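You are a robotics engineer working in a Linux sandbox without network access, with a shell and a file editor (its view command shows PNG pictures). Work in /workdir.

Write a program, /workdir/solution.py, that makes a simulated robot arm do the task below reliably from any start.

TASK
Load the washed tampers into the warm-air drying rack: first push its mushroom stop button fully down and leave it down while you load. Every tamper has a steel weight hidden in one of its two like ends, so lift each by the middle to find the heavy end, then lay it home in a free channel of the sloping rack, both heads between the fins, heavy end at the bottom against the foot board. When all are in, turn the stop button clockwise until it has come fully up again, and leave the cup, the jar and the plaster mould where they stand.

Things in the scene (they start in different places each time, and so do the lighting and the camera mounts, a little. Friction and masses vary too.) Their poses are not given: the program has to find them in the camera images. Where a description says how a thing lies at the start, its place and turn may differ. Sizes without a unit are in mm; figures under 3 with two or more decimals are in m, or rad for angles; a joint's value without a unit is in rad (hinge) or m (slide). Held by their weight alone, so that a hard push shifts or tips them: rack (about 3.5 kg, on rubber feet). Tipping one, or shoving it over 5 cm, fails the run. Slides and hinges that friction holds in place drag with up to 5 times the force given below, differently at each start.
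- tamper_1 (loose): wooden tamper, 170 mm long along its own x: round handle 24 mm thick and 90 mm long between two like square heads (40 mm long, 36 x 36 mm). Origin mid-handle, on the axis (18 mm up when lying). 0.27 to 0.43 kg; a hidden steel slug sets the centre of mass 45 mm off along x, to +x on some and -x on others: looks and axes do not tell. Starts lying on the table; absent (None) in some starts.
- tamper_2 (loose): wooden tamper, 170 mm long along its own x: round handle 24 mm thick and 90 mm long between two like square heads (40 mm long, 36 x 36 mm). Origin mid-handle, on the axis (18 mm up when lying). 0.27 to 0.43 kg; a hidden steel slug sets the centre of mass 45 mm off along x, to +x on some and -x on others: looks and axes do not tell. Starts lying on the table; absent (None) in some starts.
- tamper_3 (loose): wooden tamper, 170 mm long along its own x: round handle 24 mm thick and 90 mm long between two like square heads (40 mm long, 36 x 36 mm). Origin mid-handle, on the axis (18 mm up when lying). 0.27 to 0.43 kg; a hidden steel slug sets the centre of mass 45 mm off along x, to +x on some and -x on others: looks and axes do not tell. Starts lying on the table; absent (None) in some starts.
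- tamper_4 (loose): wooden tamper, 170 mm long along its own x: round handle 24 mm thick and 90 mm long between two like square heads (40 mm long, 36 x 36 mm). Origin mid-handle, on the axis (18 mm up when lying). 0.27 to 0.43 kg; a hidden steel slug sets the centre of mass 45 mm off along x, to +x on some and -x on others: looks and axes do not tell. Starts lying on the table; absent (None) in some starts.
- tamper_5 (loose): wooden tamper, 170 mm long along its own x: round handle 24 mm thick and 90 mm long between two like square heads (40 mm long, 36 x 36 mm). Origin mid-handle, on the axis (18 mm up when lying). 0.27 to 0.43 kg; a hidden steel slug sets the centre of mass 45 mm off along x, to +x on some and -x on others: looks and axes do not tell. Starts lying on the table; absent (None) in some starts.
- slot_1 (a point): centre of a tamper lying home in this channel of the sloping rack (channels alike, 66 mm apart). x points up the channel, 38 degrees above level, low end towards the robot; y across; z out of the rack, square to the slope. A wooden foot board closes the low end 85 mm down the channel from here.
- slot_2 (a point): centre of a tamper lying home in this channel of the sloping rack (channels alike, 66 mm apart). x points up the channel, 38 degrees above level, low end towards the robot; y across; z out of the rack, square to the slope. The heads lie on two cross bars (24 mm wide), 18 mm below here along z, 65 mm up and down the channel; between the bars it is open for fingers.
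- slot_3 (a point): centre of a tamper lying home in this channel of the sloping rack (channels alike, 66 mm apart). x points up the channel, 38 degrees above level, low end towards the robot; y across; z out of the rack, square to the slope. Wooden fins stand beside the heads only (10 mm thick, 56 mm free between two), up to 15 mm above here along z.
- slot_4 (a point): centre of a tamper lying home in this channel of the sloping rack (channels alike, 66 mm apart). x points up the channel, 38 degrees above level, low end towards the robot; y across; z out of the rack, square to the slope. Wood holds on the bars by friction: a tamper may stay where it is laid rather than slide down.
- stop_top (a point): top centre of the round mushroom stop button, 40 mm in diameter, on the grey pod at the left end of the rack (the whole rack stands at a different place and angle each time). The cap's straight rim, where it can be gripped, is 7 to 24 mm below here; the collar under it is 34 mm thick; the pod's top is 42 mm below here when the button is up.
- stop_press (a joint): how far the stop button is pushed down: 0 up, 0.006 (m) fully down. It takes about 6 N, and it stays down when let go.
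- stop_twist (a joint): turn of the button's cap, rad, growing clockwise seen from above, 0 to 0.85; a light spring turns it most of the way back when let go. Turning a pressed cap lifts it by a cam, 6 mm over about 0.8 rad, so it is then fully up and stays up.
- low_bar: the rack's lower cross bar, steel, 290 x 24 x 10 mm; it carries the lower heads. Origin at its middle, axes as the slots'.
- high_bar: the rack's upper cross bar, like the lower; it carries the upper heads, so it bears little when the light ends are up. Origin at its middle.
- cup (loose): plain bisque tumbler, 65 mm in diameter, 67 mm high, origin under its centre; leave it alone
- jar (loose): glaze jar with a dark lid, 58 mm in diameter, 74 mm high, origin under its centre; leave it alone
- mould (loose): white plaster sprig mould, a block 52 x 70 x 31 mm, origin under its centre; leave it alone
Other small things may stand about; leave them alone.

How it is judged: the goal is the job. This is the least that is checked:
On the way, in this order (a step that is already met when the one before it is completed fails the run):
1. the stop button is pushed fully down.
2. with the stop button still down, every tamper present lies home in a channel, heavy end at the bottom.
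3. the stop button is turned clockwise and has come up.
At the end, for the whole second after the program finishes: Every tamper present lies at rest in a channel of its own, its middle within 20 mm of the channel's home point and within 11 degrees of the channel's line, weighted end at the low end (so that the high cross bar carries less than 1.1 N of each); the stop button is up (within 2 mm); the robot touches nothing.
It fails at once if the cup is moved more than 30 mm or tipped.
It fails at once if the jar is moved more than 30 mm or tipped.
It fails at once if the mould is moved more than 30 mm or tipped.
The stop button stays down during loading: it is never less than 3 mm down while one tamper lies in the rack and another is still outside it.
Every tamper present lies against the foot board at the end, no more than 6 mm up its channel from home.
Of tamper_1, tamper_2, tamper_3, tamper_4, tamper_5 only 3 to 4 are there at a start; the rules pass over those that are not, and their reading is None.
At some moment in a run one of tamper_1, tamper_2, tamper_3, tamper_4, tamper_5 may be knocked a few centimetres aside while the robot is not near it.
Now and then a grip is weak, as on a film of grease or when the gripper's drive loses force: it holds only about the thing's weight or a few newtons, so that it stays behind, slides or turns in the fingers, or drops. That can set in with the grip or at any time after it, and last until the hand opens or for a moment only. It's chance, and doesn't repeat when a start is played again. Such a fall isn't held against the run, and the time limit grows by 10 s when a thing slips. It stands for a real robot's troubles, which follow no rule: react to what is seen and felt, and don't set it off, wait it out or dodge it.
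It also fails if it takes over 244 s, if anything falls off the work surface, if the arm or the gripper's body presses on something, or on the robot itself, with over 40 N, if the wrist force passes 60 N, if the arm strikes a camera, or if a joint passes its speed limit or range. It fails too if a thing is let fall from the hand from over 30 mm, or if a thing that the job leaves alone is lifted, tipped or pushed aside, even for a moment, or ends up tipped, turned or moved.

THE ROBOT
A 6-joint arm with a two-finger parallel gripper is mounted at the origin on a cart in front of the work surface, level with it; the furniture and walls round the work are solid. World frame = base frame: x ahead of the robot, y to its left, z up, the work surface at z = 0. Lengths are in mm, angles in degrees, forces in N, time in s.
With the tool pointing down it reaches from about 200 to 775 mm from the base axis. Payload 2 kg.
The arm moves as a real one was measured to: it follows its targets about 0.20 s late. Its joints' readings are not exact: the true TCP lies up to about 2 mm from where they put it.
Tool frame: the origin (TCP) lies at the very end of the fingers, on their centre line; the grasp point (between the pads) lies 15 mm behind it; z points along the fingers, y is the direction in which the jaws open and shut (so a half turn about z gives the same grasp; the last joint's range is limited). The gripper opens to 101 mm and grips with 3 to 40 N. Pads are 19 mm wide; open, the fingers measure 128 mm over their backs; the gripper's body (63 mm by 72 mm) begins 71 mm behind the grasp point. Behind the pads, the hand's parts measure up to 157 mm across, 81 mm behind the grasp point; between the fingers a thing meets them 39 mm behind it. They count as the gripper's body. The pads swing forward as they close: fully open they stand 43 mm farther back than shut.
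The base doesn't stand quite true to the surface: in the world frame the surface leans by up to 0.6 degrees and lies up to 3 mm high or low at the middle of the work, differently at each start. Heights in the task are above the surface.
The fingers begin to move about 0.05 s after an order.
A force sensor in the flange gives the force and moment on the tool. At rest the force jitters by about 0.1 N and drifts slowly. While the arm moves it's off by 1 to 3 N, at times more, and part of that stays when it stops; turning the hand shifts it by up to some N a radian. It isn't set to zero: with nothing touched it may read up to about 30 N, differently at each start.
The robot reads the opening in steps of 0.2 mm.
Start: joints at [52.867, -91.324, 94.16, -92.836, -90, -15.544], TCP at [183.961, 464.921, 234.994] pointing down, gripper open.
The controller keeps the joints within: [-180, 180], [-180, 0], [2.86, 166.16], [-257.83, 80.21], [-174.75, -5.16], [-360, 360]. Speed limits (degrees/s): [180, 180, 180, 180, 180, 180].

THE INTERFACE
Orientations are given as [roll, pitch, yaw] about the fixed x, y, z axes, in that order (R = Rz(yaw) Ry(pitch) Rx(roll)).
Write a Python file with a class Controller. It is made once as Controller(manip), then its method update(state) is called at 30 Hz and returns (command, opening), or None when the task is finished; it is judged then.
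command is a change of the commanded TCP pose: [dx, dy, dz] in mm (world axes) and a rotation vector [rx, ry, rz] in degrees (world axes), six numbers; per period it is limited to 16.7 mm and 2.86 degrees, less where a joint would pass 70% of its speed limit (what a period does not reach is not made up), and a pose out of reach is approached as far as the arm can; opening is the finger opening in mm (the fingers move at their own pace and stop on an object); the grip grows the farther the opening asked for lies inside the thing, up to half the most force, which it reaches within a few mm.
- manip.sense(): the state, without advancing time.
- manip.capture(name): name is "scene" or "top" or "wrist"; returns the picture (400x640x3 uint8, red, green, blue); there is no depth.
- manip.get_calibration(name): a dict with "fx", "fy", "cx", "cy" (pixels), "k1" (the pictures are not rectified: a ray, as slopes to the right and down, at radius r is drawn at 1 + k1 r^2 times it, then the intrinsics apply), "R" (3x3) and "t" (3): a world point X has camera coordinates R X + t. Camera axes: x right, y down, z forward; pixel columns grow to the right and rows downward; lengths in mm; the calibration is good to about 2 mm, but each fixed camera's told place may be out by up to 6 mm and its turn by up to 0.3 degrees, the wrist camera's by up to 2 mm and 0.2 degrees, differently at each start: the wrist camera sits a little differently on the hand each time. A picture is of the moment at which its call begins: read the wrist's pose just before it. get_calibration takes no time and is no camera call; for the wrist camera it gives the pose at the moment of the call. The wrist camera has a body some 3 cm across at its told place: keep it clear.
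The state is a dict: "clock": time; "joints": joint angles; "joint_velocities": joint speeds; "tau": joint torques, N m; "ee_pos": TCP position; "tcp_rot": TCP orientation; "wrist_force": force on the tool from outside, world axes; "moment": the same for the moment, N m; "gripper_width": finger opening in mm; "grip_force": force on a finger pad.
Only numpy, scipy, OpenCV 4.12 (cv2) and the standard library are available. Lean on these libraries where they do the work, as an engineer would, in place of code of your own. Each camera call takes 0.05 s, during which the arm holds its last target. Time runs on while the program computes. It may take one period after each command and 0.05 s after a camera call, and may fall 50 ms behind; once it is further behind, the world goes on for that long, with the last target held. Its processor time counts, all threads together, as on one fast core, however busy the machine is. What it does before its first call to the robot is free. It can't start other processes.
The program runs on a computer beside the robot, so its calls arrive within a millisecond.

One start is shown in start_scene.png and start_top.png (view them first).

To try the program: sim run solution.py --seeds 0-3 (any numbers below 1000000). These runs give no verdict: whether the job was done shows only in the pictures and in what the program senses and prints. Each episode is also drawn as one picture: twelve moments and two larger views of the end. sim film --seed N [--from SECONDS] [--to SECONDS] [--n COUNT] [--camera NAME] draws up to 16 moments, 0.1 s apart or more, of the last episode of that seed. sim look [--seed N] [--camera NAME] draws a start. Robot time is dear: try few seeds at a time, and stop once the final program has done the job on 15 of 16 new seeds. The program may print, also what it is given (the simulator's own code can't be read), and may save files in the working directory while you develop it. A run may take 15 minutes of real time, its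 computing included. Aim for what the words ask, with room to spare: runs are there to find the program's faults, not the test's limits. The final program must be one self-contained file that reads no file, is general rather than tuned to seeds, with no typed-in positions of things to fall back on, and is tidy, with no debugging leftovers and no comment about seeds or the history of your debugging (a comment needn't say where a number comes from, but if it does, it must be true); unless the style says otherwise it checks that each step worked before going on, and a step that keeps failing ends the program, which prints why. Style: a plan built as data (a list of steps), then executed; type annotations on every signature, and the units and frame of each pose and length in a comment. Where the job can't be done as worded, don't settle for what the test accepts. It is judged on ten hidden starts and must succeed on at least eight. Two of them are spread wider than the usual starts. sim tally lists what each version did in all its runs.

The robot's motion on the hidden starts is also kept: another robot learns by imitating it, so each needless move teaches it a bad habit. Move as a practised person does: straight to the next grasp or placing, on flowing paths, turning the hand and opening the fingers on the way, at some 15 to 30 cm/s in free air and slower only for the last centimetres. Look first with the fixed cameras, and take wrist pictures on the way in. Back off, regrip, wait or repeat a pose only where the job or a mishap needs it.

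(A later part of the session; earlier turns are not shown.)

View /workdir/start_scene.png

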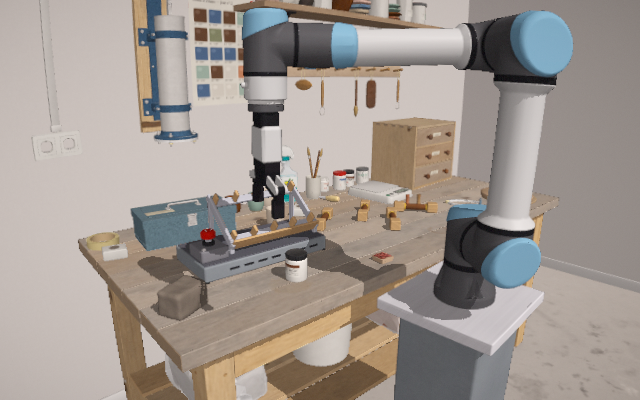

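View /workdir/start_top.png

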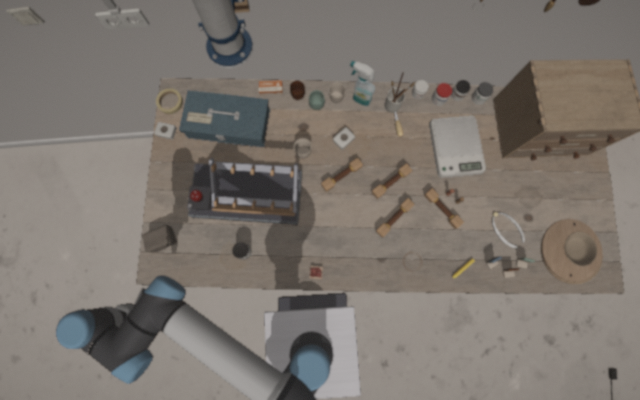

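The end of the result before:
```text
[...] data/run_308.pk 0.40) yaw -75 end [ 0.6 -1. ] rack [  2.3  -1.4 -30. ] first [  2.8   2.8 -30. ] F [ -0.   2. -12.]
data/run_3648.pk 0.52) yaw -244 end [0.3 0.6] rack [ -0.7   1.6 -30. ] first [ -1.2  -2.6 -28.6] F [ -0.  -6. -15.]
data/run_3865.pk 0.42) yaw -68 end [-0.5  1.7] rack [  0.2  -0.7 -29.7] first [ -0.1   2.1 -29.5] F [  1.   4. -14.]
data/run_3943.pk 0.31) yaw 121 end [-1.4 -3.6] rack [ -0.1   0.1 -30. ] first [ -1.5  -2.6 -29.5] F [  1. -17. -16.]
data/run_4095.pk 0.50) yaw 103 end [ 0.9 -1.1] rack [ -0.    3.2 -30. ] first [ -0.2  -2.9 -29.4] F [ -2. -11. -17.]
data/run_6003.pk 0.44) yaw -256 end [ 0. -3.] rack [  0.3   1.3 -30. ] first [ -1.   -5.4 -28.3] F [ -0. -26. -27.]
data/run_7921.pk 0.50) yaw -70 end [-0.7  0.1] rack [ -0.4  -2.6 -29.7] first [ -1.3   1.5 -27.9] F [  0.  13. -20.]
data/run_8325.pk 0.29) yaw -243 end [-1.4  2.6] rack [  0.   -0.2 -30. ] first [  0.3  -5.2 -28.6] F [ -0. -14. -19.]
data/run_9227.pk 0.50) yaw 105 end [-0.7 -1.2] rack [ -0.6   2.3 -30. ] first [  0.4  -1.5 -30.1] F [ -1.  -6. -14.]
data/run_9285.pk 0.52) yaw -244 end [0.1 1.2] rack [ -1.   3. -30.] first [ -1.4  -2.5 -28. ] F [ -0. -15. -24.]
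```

```bash
cd /workdir; python3 -m pyflakes solution.py 2>&1 | head; md5sum solution.py; sim run solution.py --seeds 200-203 | tee f1.txt
```

```text
06ed8ec7de2198b45adc7364b993a445  solution.py
seed 200: ran (39.97 s)
  peaks (forces smoothed over 0.04 s; joint_speed as a share of its limit): {'wrist_N': 20.36, 'joint_speed': 0.5}
  printed:
    all tampers are loaded and the stop button is up
seed 201: ran (38.67 s)
  peaks (forces smoothed over 0.04 s; joint_speed as a share of its limit): {'wrist_N': 19.28, 'joint_speed': 0.5}
  printed:
    all tampers are loaded and the stop button is up
seed 202: ran (48.18 s)
  peaks (forces smoothed over 0.04 s; joint_speed as a share of its limit): {'wrist_N': 31.89, 'joint_speed': 0.48}
  printed:
    all tampers are loaded and the stop button is up
seed 203: ran (39.47 s)
  peaks (forces smoothed over 0.04 s; joint_speed as a share of its limit): {'wrist_N': 21.37, 'joint_speed': 0.43}
  printed:
    all tampers are loaded and the stop button is up
seed 200 drawn, picture: /workdir/pics/film_56_200.png
seed 201 drawn, picture: /workdir/pics/film_56_201.png
seed 202 drawn, picture: /workdir/pics/film_56_202.png
seed 203 drawn, picture: /workdir/pics/film_56_203.png
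4 run
```

View /workdir/pics/film_56_202.png

```bash
cd /workdir; sim run solution.py --seeds 204-209 | tee f2.txt
```

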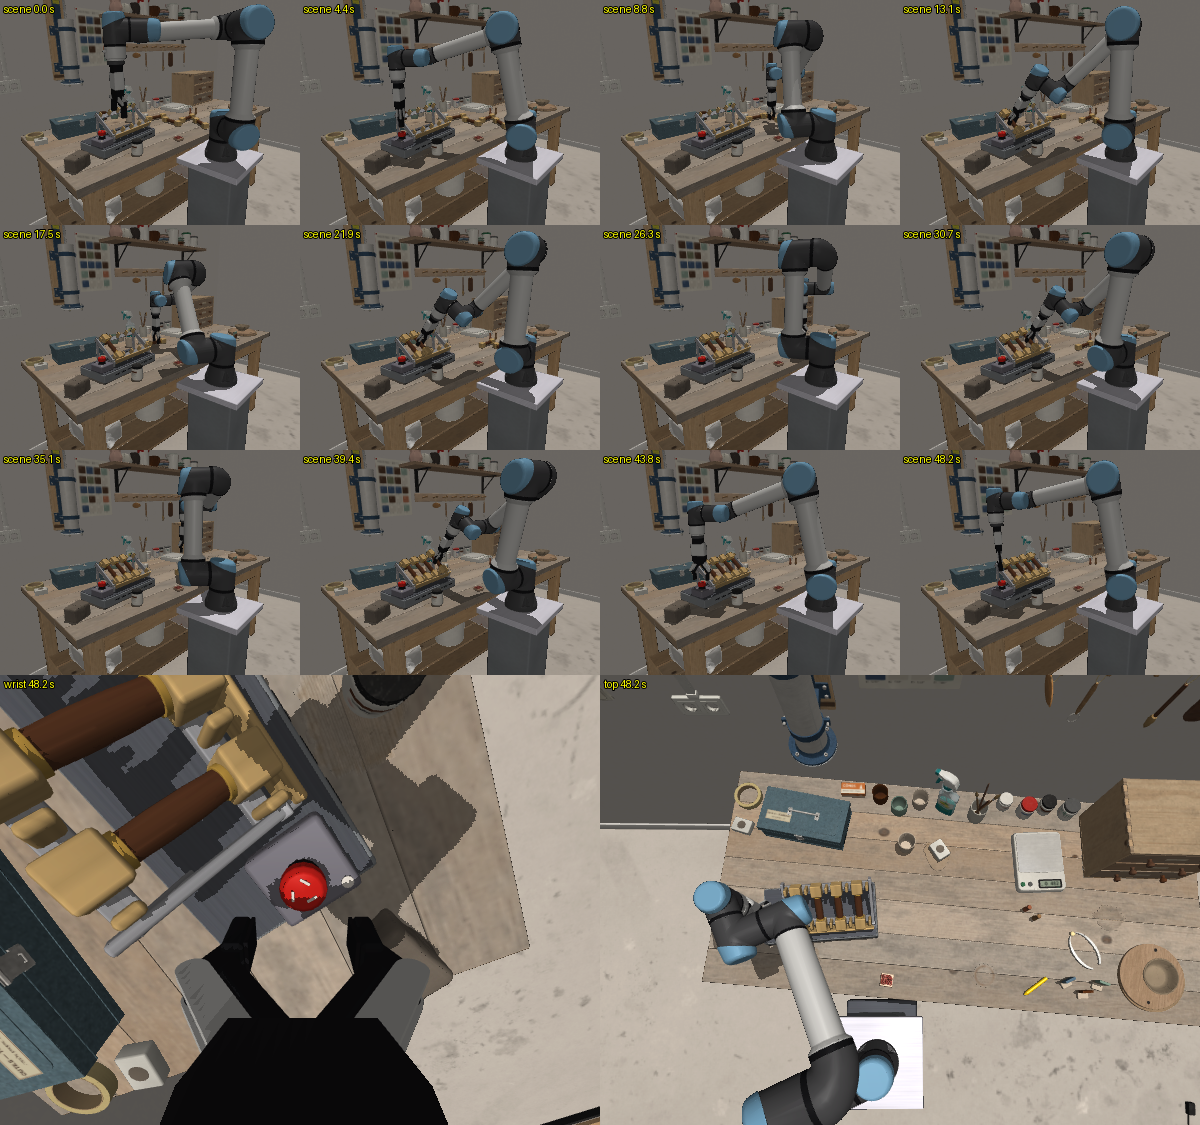

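```text
seed 204: ran (40.7 s)
  peaks (forces smoothed over 0.04 s; joint_speed as a share of its limit): {'wrist_N': 24.65, 'joint_speed': 0.51}
  printed:
    all tampers are loaded and the stop button is up
seed 205: ran (43.65 s)
  peaks (forces smoothed over 0.04 s; joint_speed as a share of its limit): {'wrist_N': 22.05, 'joint_speed': 0.51}
  printed:
    18.9 s, load channel 3: the tamper slipped as it was lifted
    all tampers are loaded and the stop button is up
seed 206: ran (38.43 s)
  peaks (forces smoothed over 0.04 s; joint_speed as a share of its limit): {'wrist_N': 31.67, 'joint_speed': 0.5}
  printed:
    all tampers are loaded and the stop button is up
seed 207: ran (40.67 s)
  peaks (forces smoothed over 0.04 s; joint_speed as a share of its limit): {'wrist_N': 24.16, 'joint_speed': 0.46}
  printed:
    all tampers are loaded and the stop button is up
seed 208: ran (49.92 s)
  peaks (forces smoothed over 0.04 s; joint_speed as a share of its limit): {'wrist_N': 25.46, 'joint_speed': 0.49}
  printed:
    all tampers are loaded and the stop button is up
seed 209: ran (49.52 s)
  peaks (forces smoothed over 0.04 s; joint_speed as a share of its limit): {'wrist_N': 26.65, 'joint_speed': 0.47}
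  printed:
    all tampers are loaded and the stop button is up
seed 204 drawn, picture: /workdir/pics/film_62_204.png
seed 205 drawn, picture: /workdir/pics/film_62_205.png
seed 206 drawn, picture: /workdir/pics/film_62_206.png
seed 207 drawn, picture: /workdir/pics/film_62_207.png
seed 208 drawn, picture: /workdir/pics/film_62_208.png
seed 209 drawn, picture: /workdir/pics/film_62_209.png
6 run
```

```bash
cd /workdir; sim run solution.py --seeds 210-215 | tee f3.txt; sim tally | tail -4
```

```text
seed 210: ran (47.76 s, 0.06 s of it while the program computed)
  peaks (forces smoothed over 0.04 s; joint_speed as a share of its limit): {'wrist_N': 25.0, 'joint_speed': 0.49}
  printed:
    all tampers are loaded and the stop button is up
seed 211: ran (41.79 s, 0.57 s of it while the program computed)
  peaks (forces smoothed over 0.04 s; joint_speed as a share of its limit): {'wrist_N': 20.58, 'joint_speed': 0.44}
  printed:
    21.0 s, load channel 3: a tamper does not lie properly in its channel
    all tampers are loaded and the stop button is up
seed 212: ran (55.01 s, 0.66 s of it while the program computed)
  peaks (forces smoothed over 0.04 s; joint_speed as a share of its limit): {'wrist_N': 23.8, 'joint_speed': 0.51}
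  printed:
    24.9 s, load channel 2: a tamper does not lie properly in its channel
    all tampers are loaded and the stop button is up
seed 213: ran (39.27 s)
  peaks (forces smoothed over 0.04 s; joint_speed as a share of its limit): {'wrist_N': 22.9, 'joint_speed': 0.49}
  printed:
    all tampers are loaded and the stop button is up
seed 214: ran (36.63 s)
  peaks (forces smoothed over 0.04 s; joint_speed as a share of its limit): {'wrist_N': 26.25, 'joint_speed': 0.51}
  printed:
    all tampers are loaded and the stop button is up
seed 215: ran (45.15 s, 1.03 s of it while the program computed)
  peaks (forces smoothed over 0.04 s; joint_speed as a share of its limit): {'wrist_N': 24.14, 'joint_speed': 0.52}
  printed:
    22.5 s, load channel 3: a tamper does not lie properly in its channel
    all tampers are loaded and the stop button is up
seed 210 drawn, picture: /workdir/pics/film_68_210.png
seed 211 drawn, picture: /workdir/pics/film_68_211.png
seed 212 drawn, picture: /workdir/pics/film_68_212.png
seed 213 drawn, picture: /workdir/pics/film_68_213.png
seed 214 drawn, picture: /workdir/pics/film_68_214.png
seed 215 drawn, picture: /workdir/pics/film_68_215.png
6 run
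version 10, x.py: 6 runs, on seeds 1,4-7,10; peak wrist force 34 N, highest fall 99 mm, largest shift of a thing to be left alone 7 mm
version 11, x.py: 6 runs, on seeds 1,10,100-103; peak wrist force 39 N, highest fall 108 mm, largest shift of a thing to be left alone 0 mm
version 12, x.py: 3 runs, on seeds 100,102-103; peak wrist force 33 N, highest fall 0 mm, largest shift of a thing to be left alone 0 mm
version 13, solution.py as it stands: 16 runs, on seeds 200-215; peak wrist force 32 N, highest fall 5 mm, largest shift of a thing to be left alone 0 mm
```

```bash
cd /workdir; python3 - <<'E'
import cv2,glob,numpy as np
I=[]
for s in range(200,216):
    im=cv2.imread(sorted(glob.glob(f'pics/film_*_{s}.png'))[-1])
    a=im[675:,:600].copy();b=im[675:,600:]
    c=np.hstack([cv2.resize(a,(400,300)),cv2.resize(b[90:390,60:560],(500,300))]);cv2.putText(c,str(s),(5,40),0,1,(0,255,255),2);I.append(c)
for k in range(2):
    J=I[8*k:8*k+8];cv2.imwrite(f'e{k}.png',np.vstack([np.hstack(J[i:i+2]) for i in range(0,8,2)]))
E
sim film --seed 211 --from 19 --to 25 --n 12 --camera wrist; sim film --seed 212 --from 23 --to 29 --n 12 --camera wrist; sim film --seed 215 --from 20.5 --to 26.5 --n 12 --camera wrist
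```

View /workdir/e0.png

View /workdir/e1.png

```text
picture: /workdir/pics/part_7_211.png
picture: /workdir/pics/part_8_212.png
picture: /workdir/pics/part_9_215.png
```

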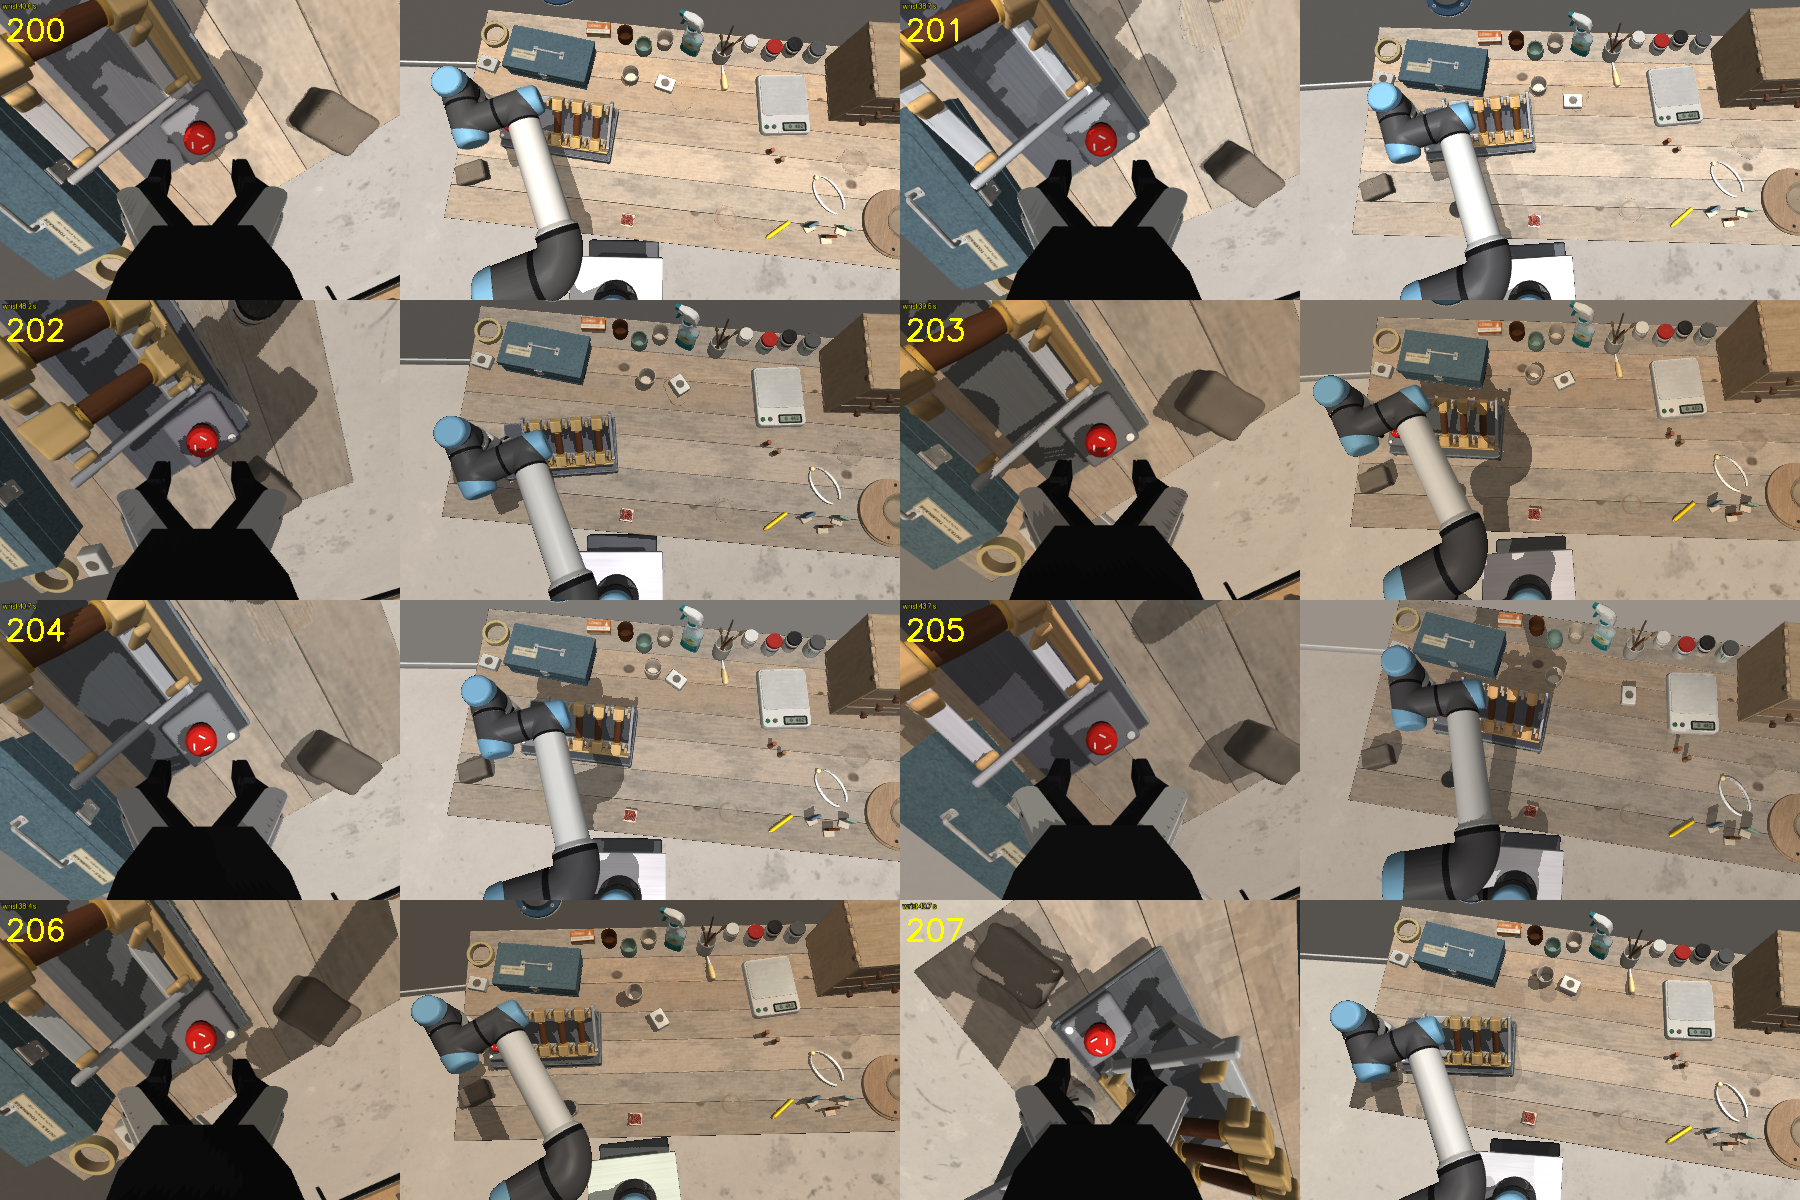

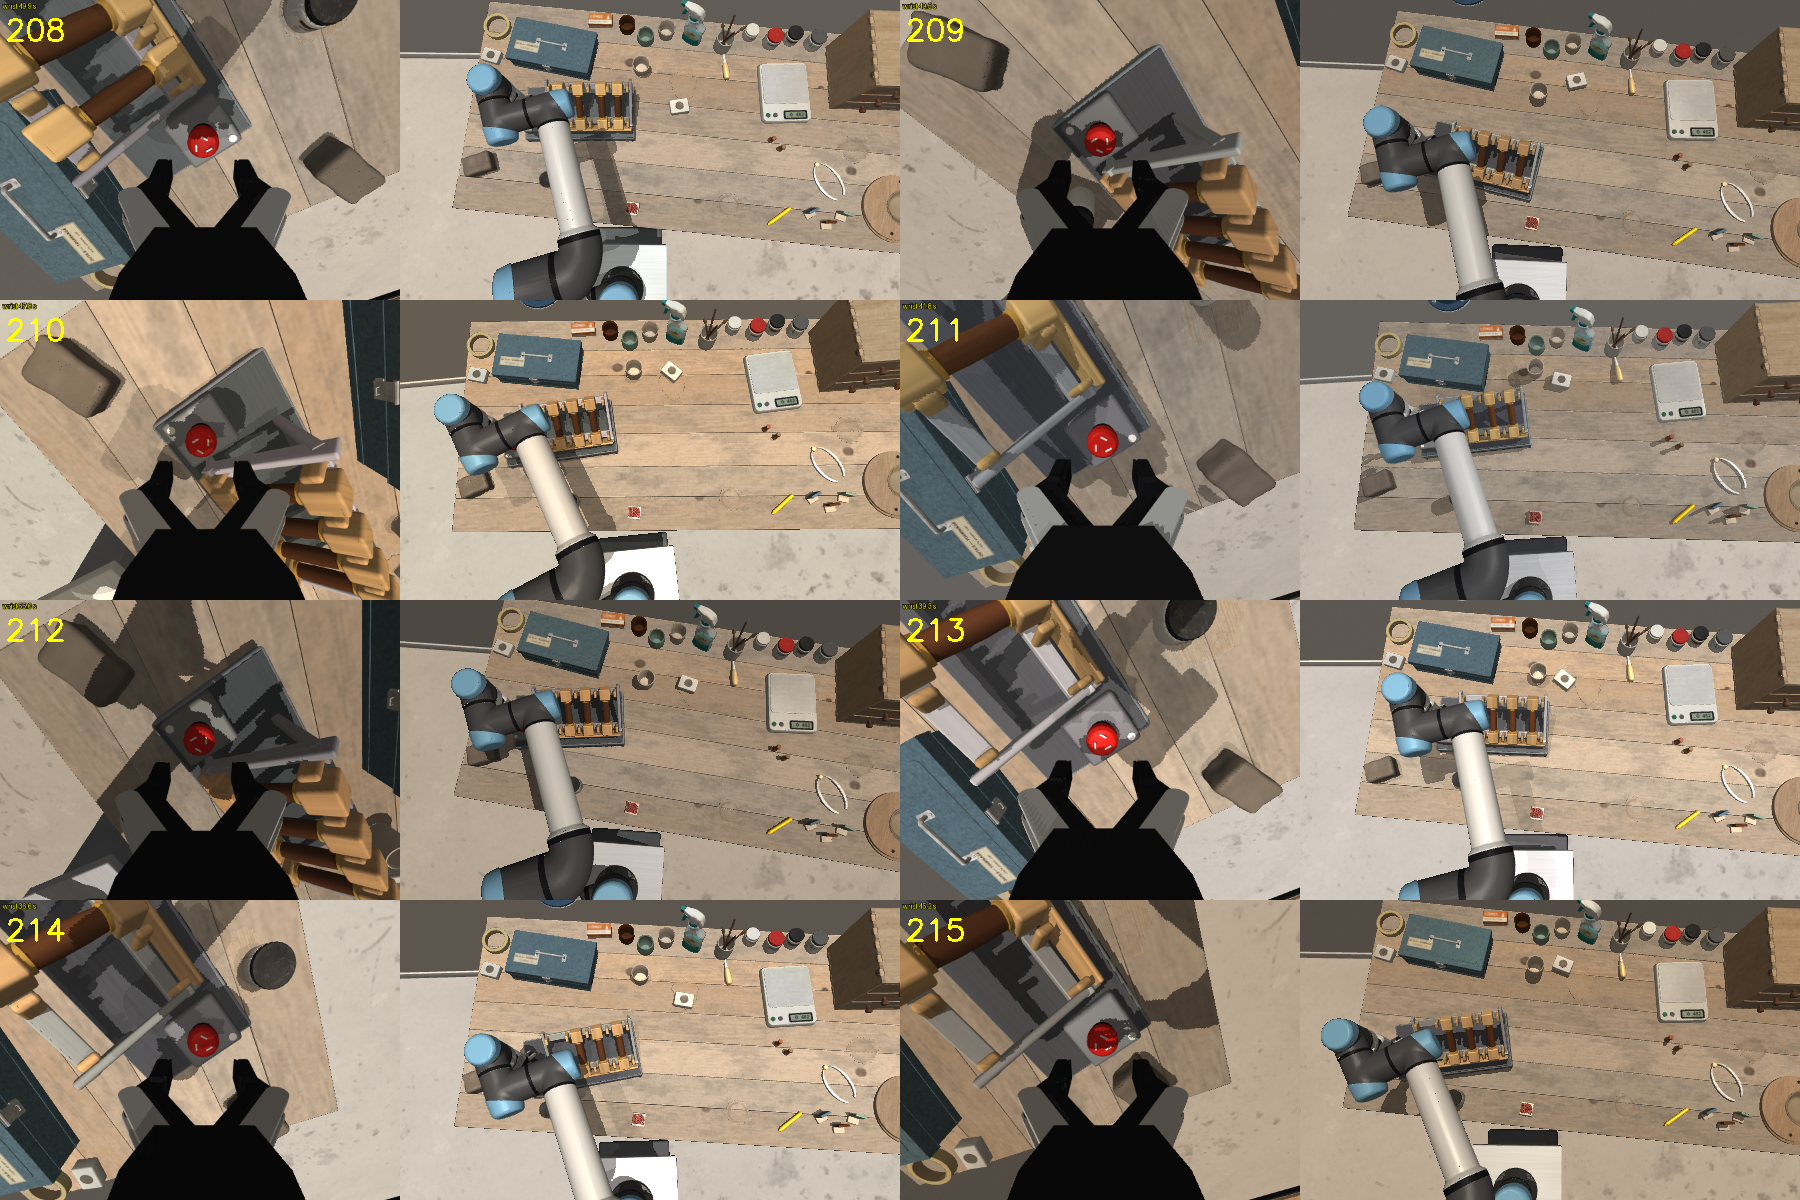

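View /workdir/pics/part_7_211.png

View /workdir/pics/part_8_212.png

View /workdir/pics/part_9_215.png

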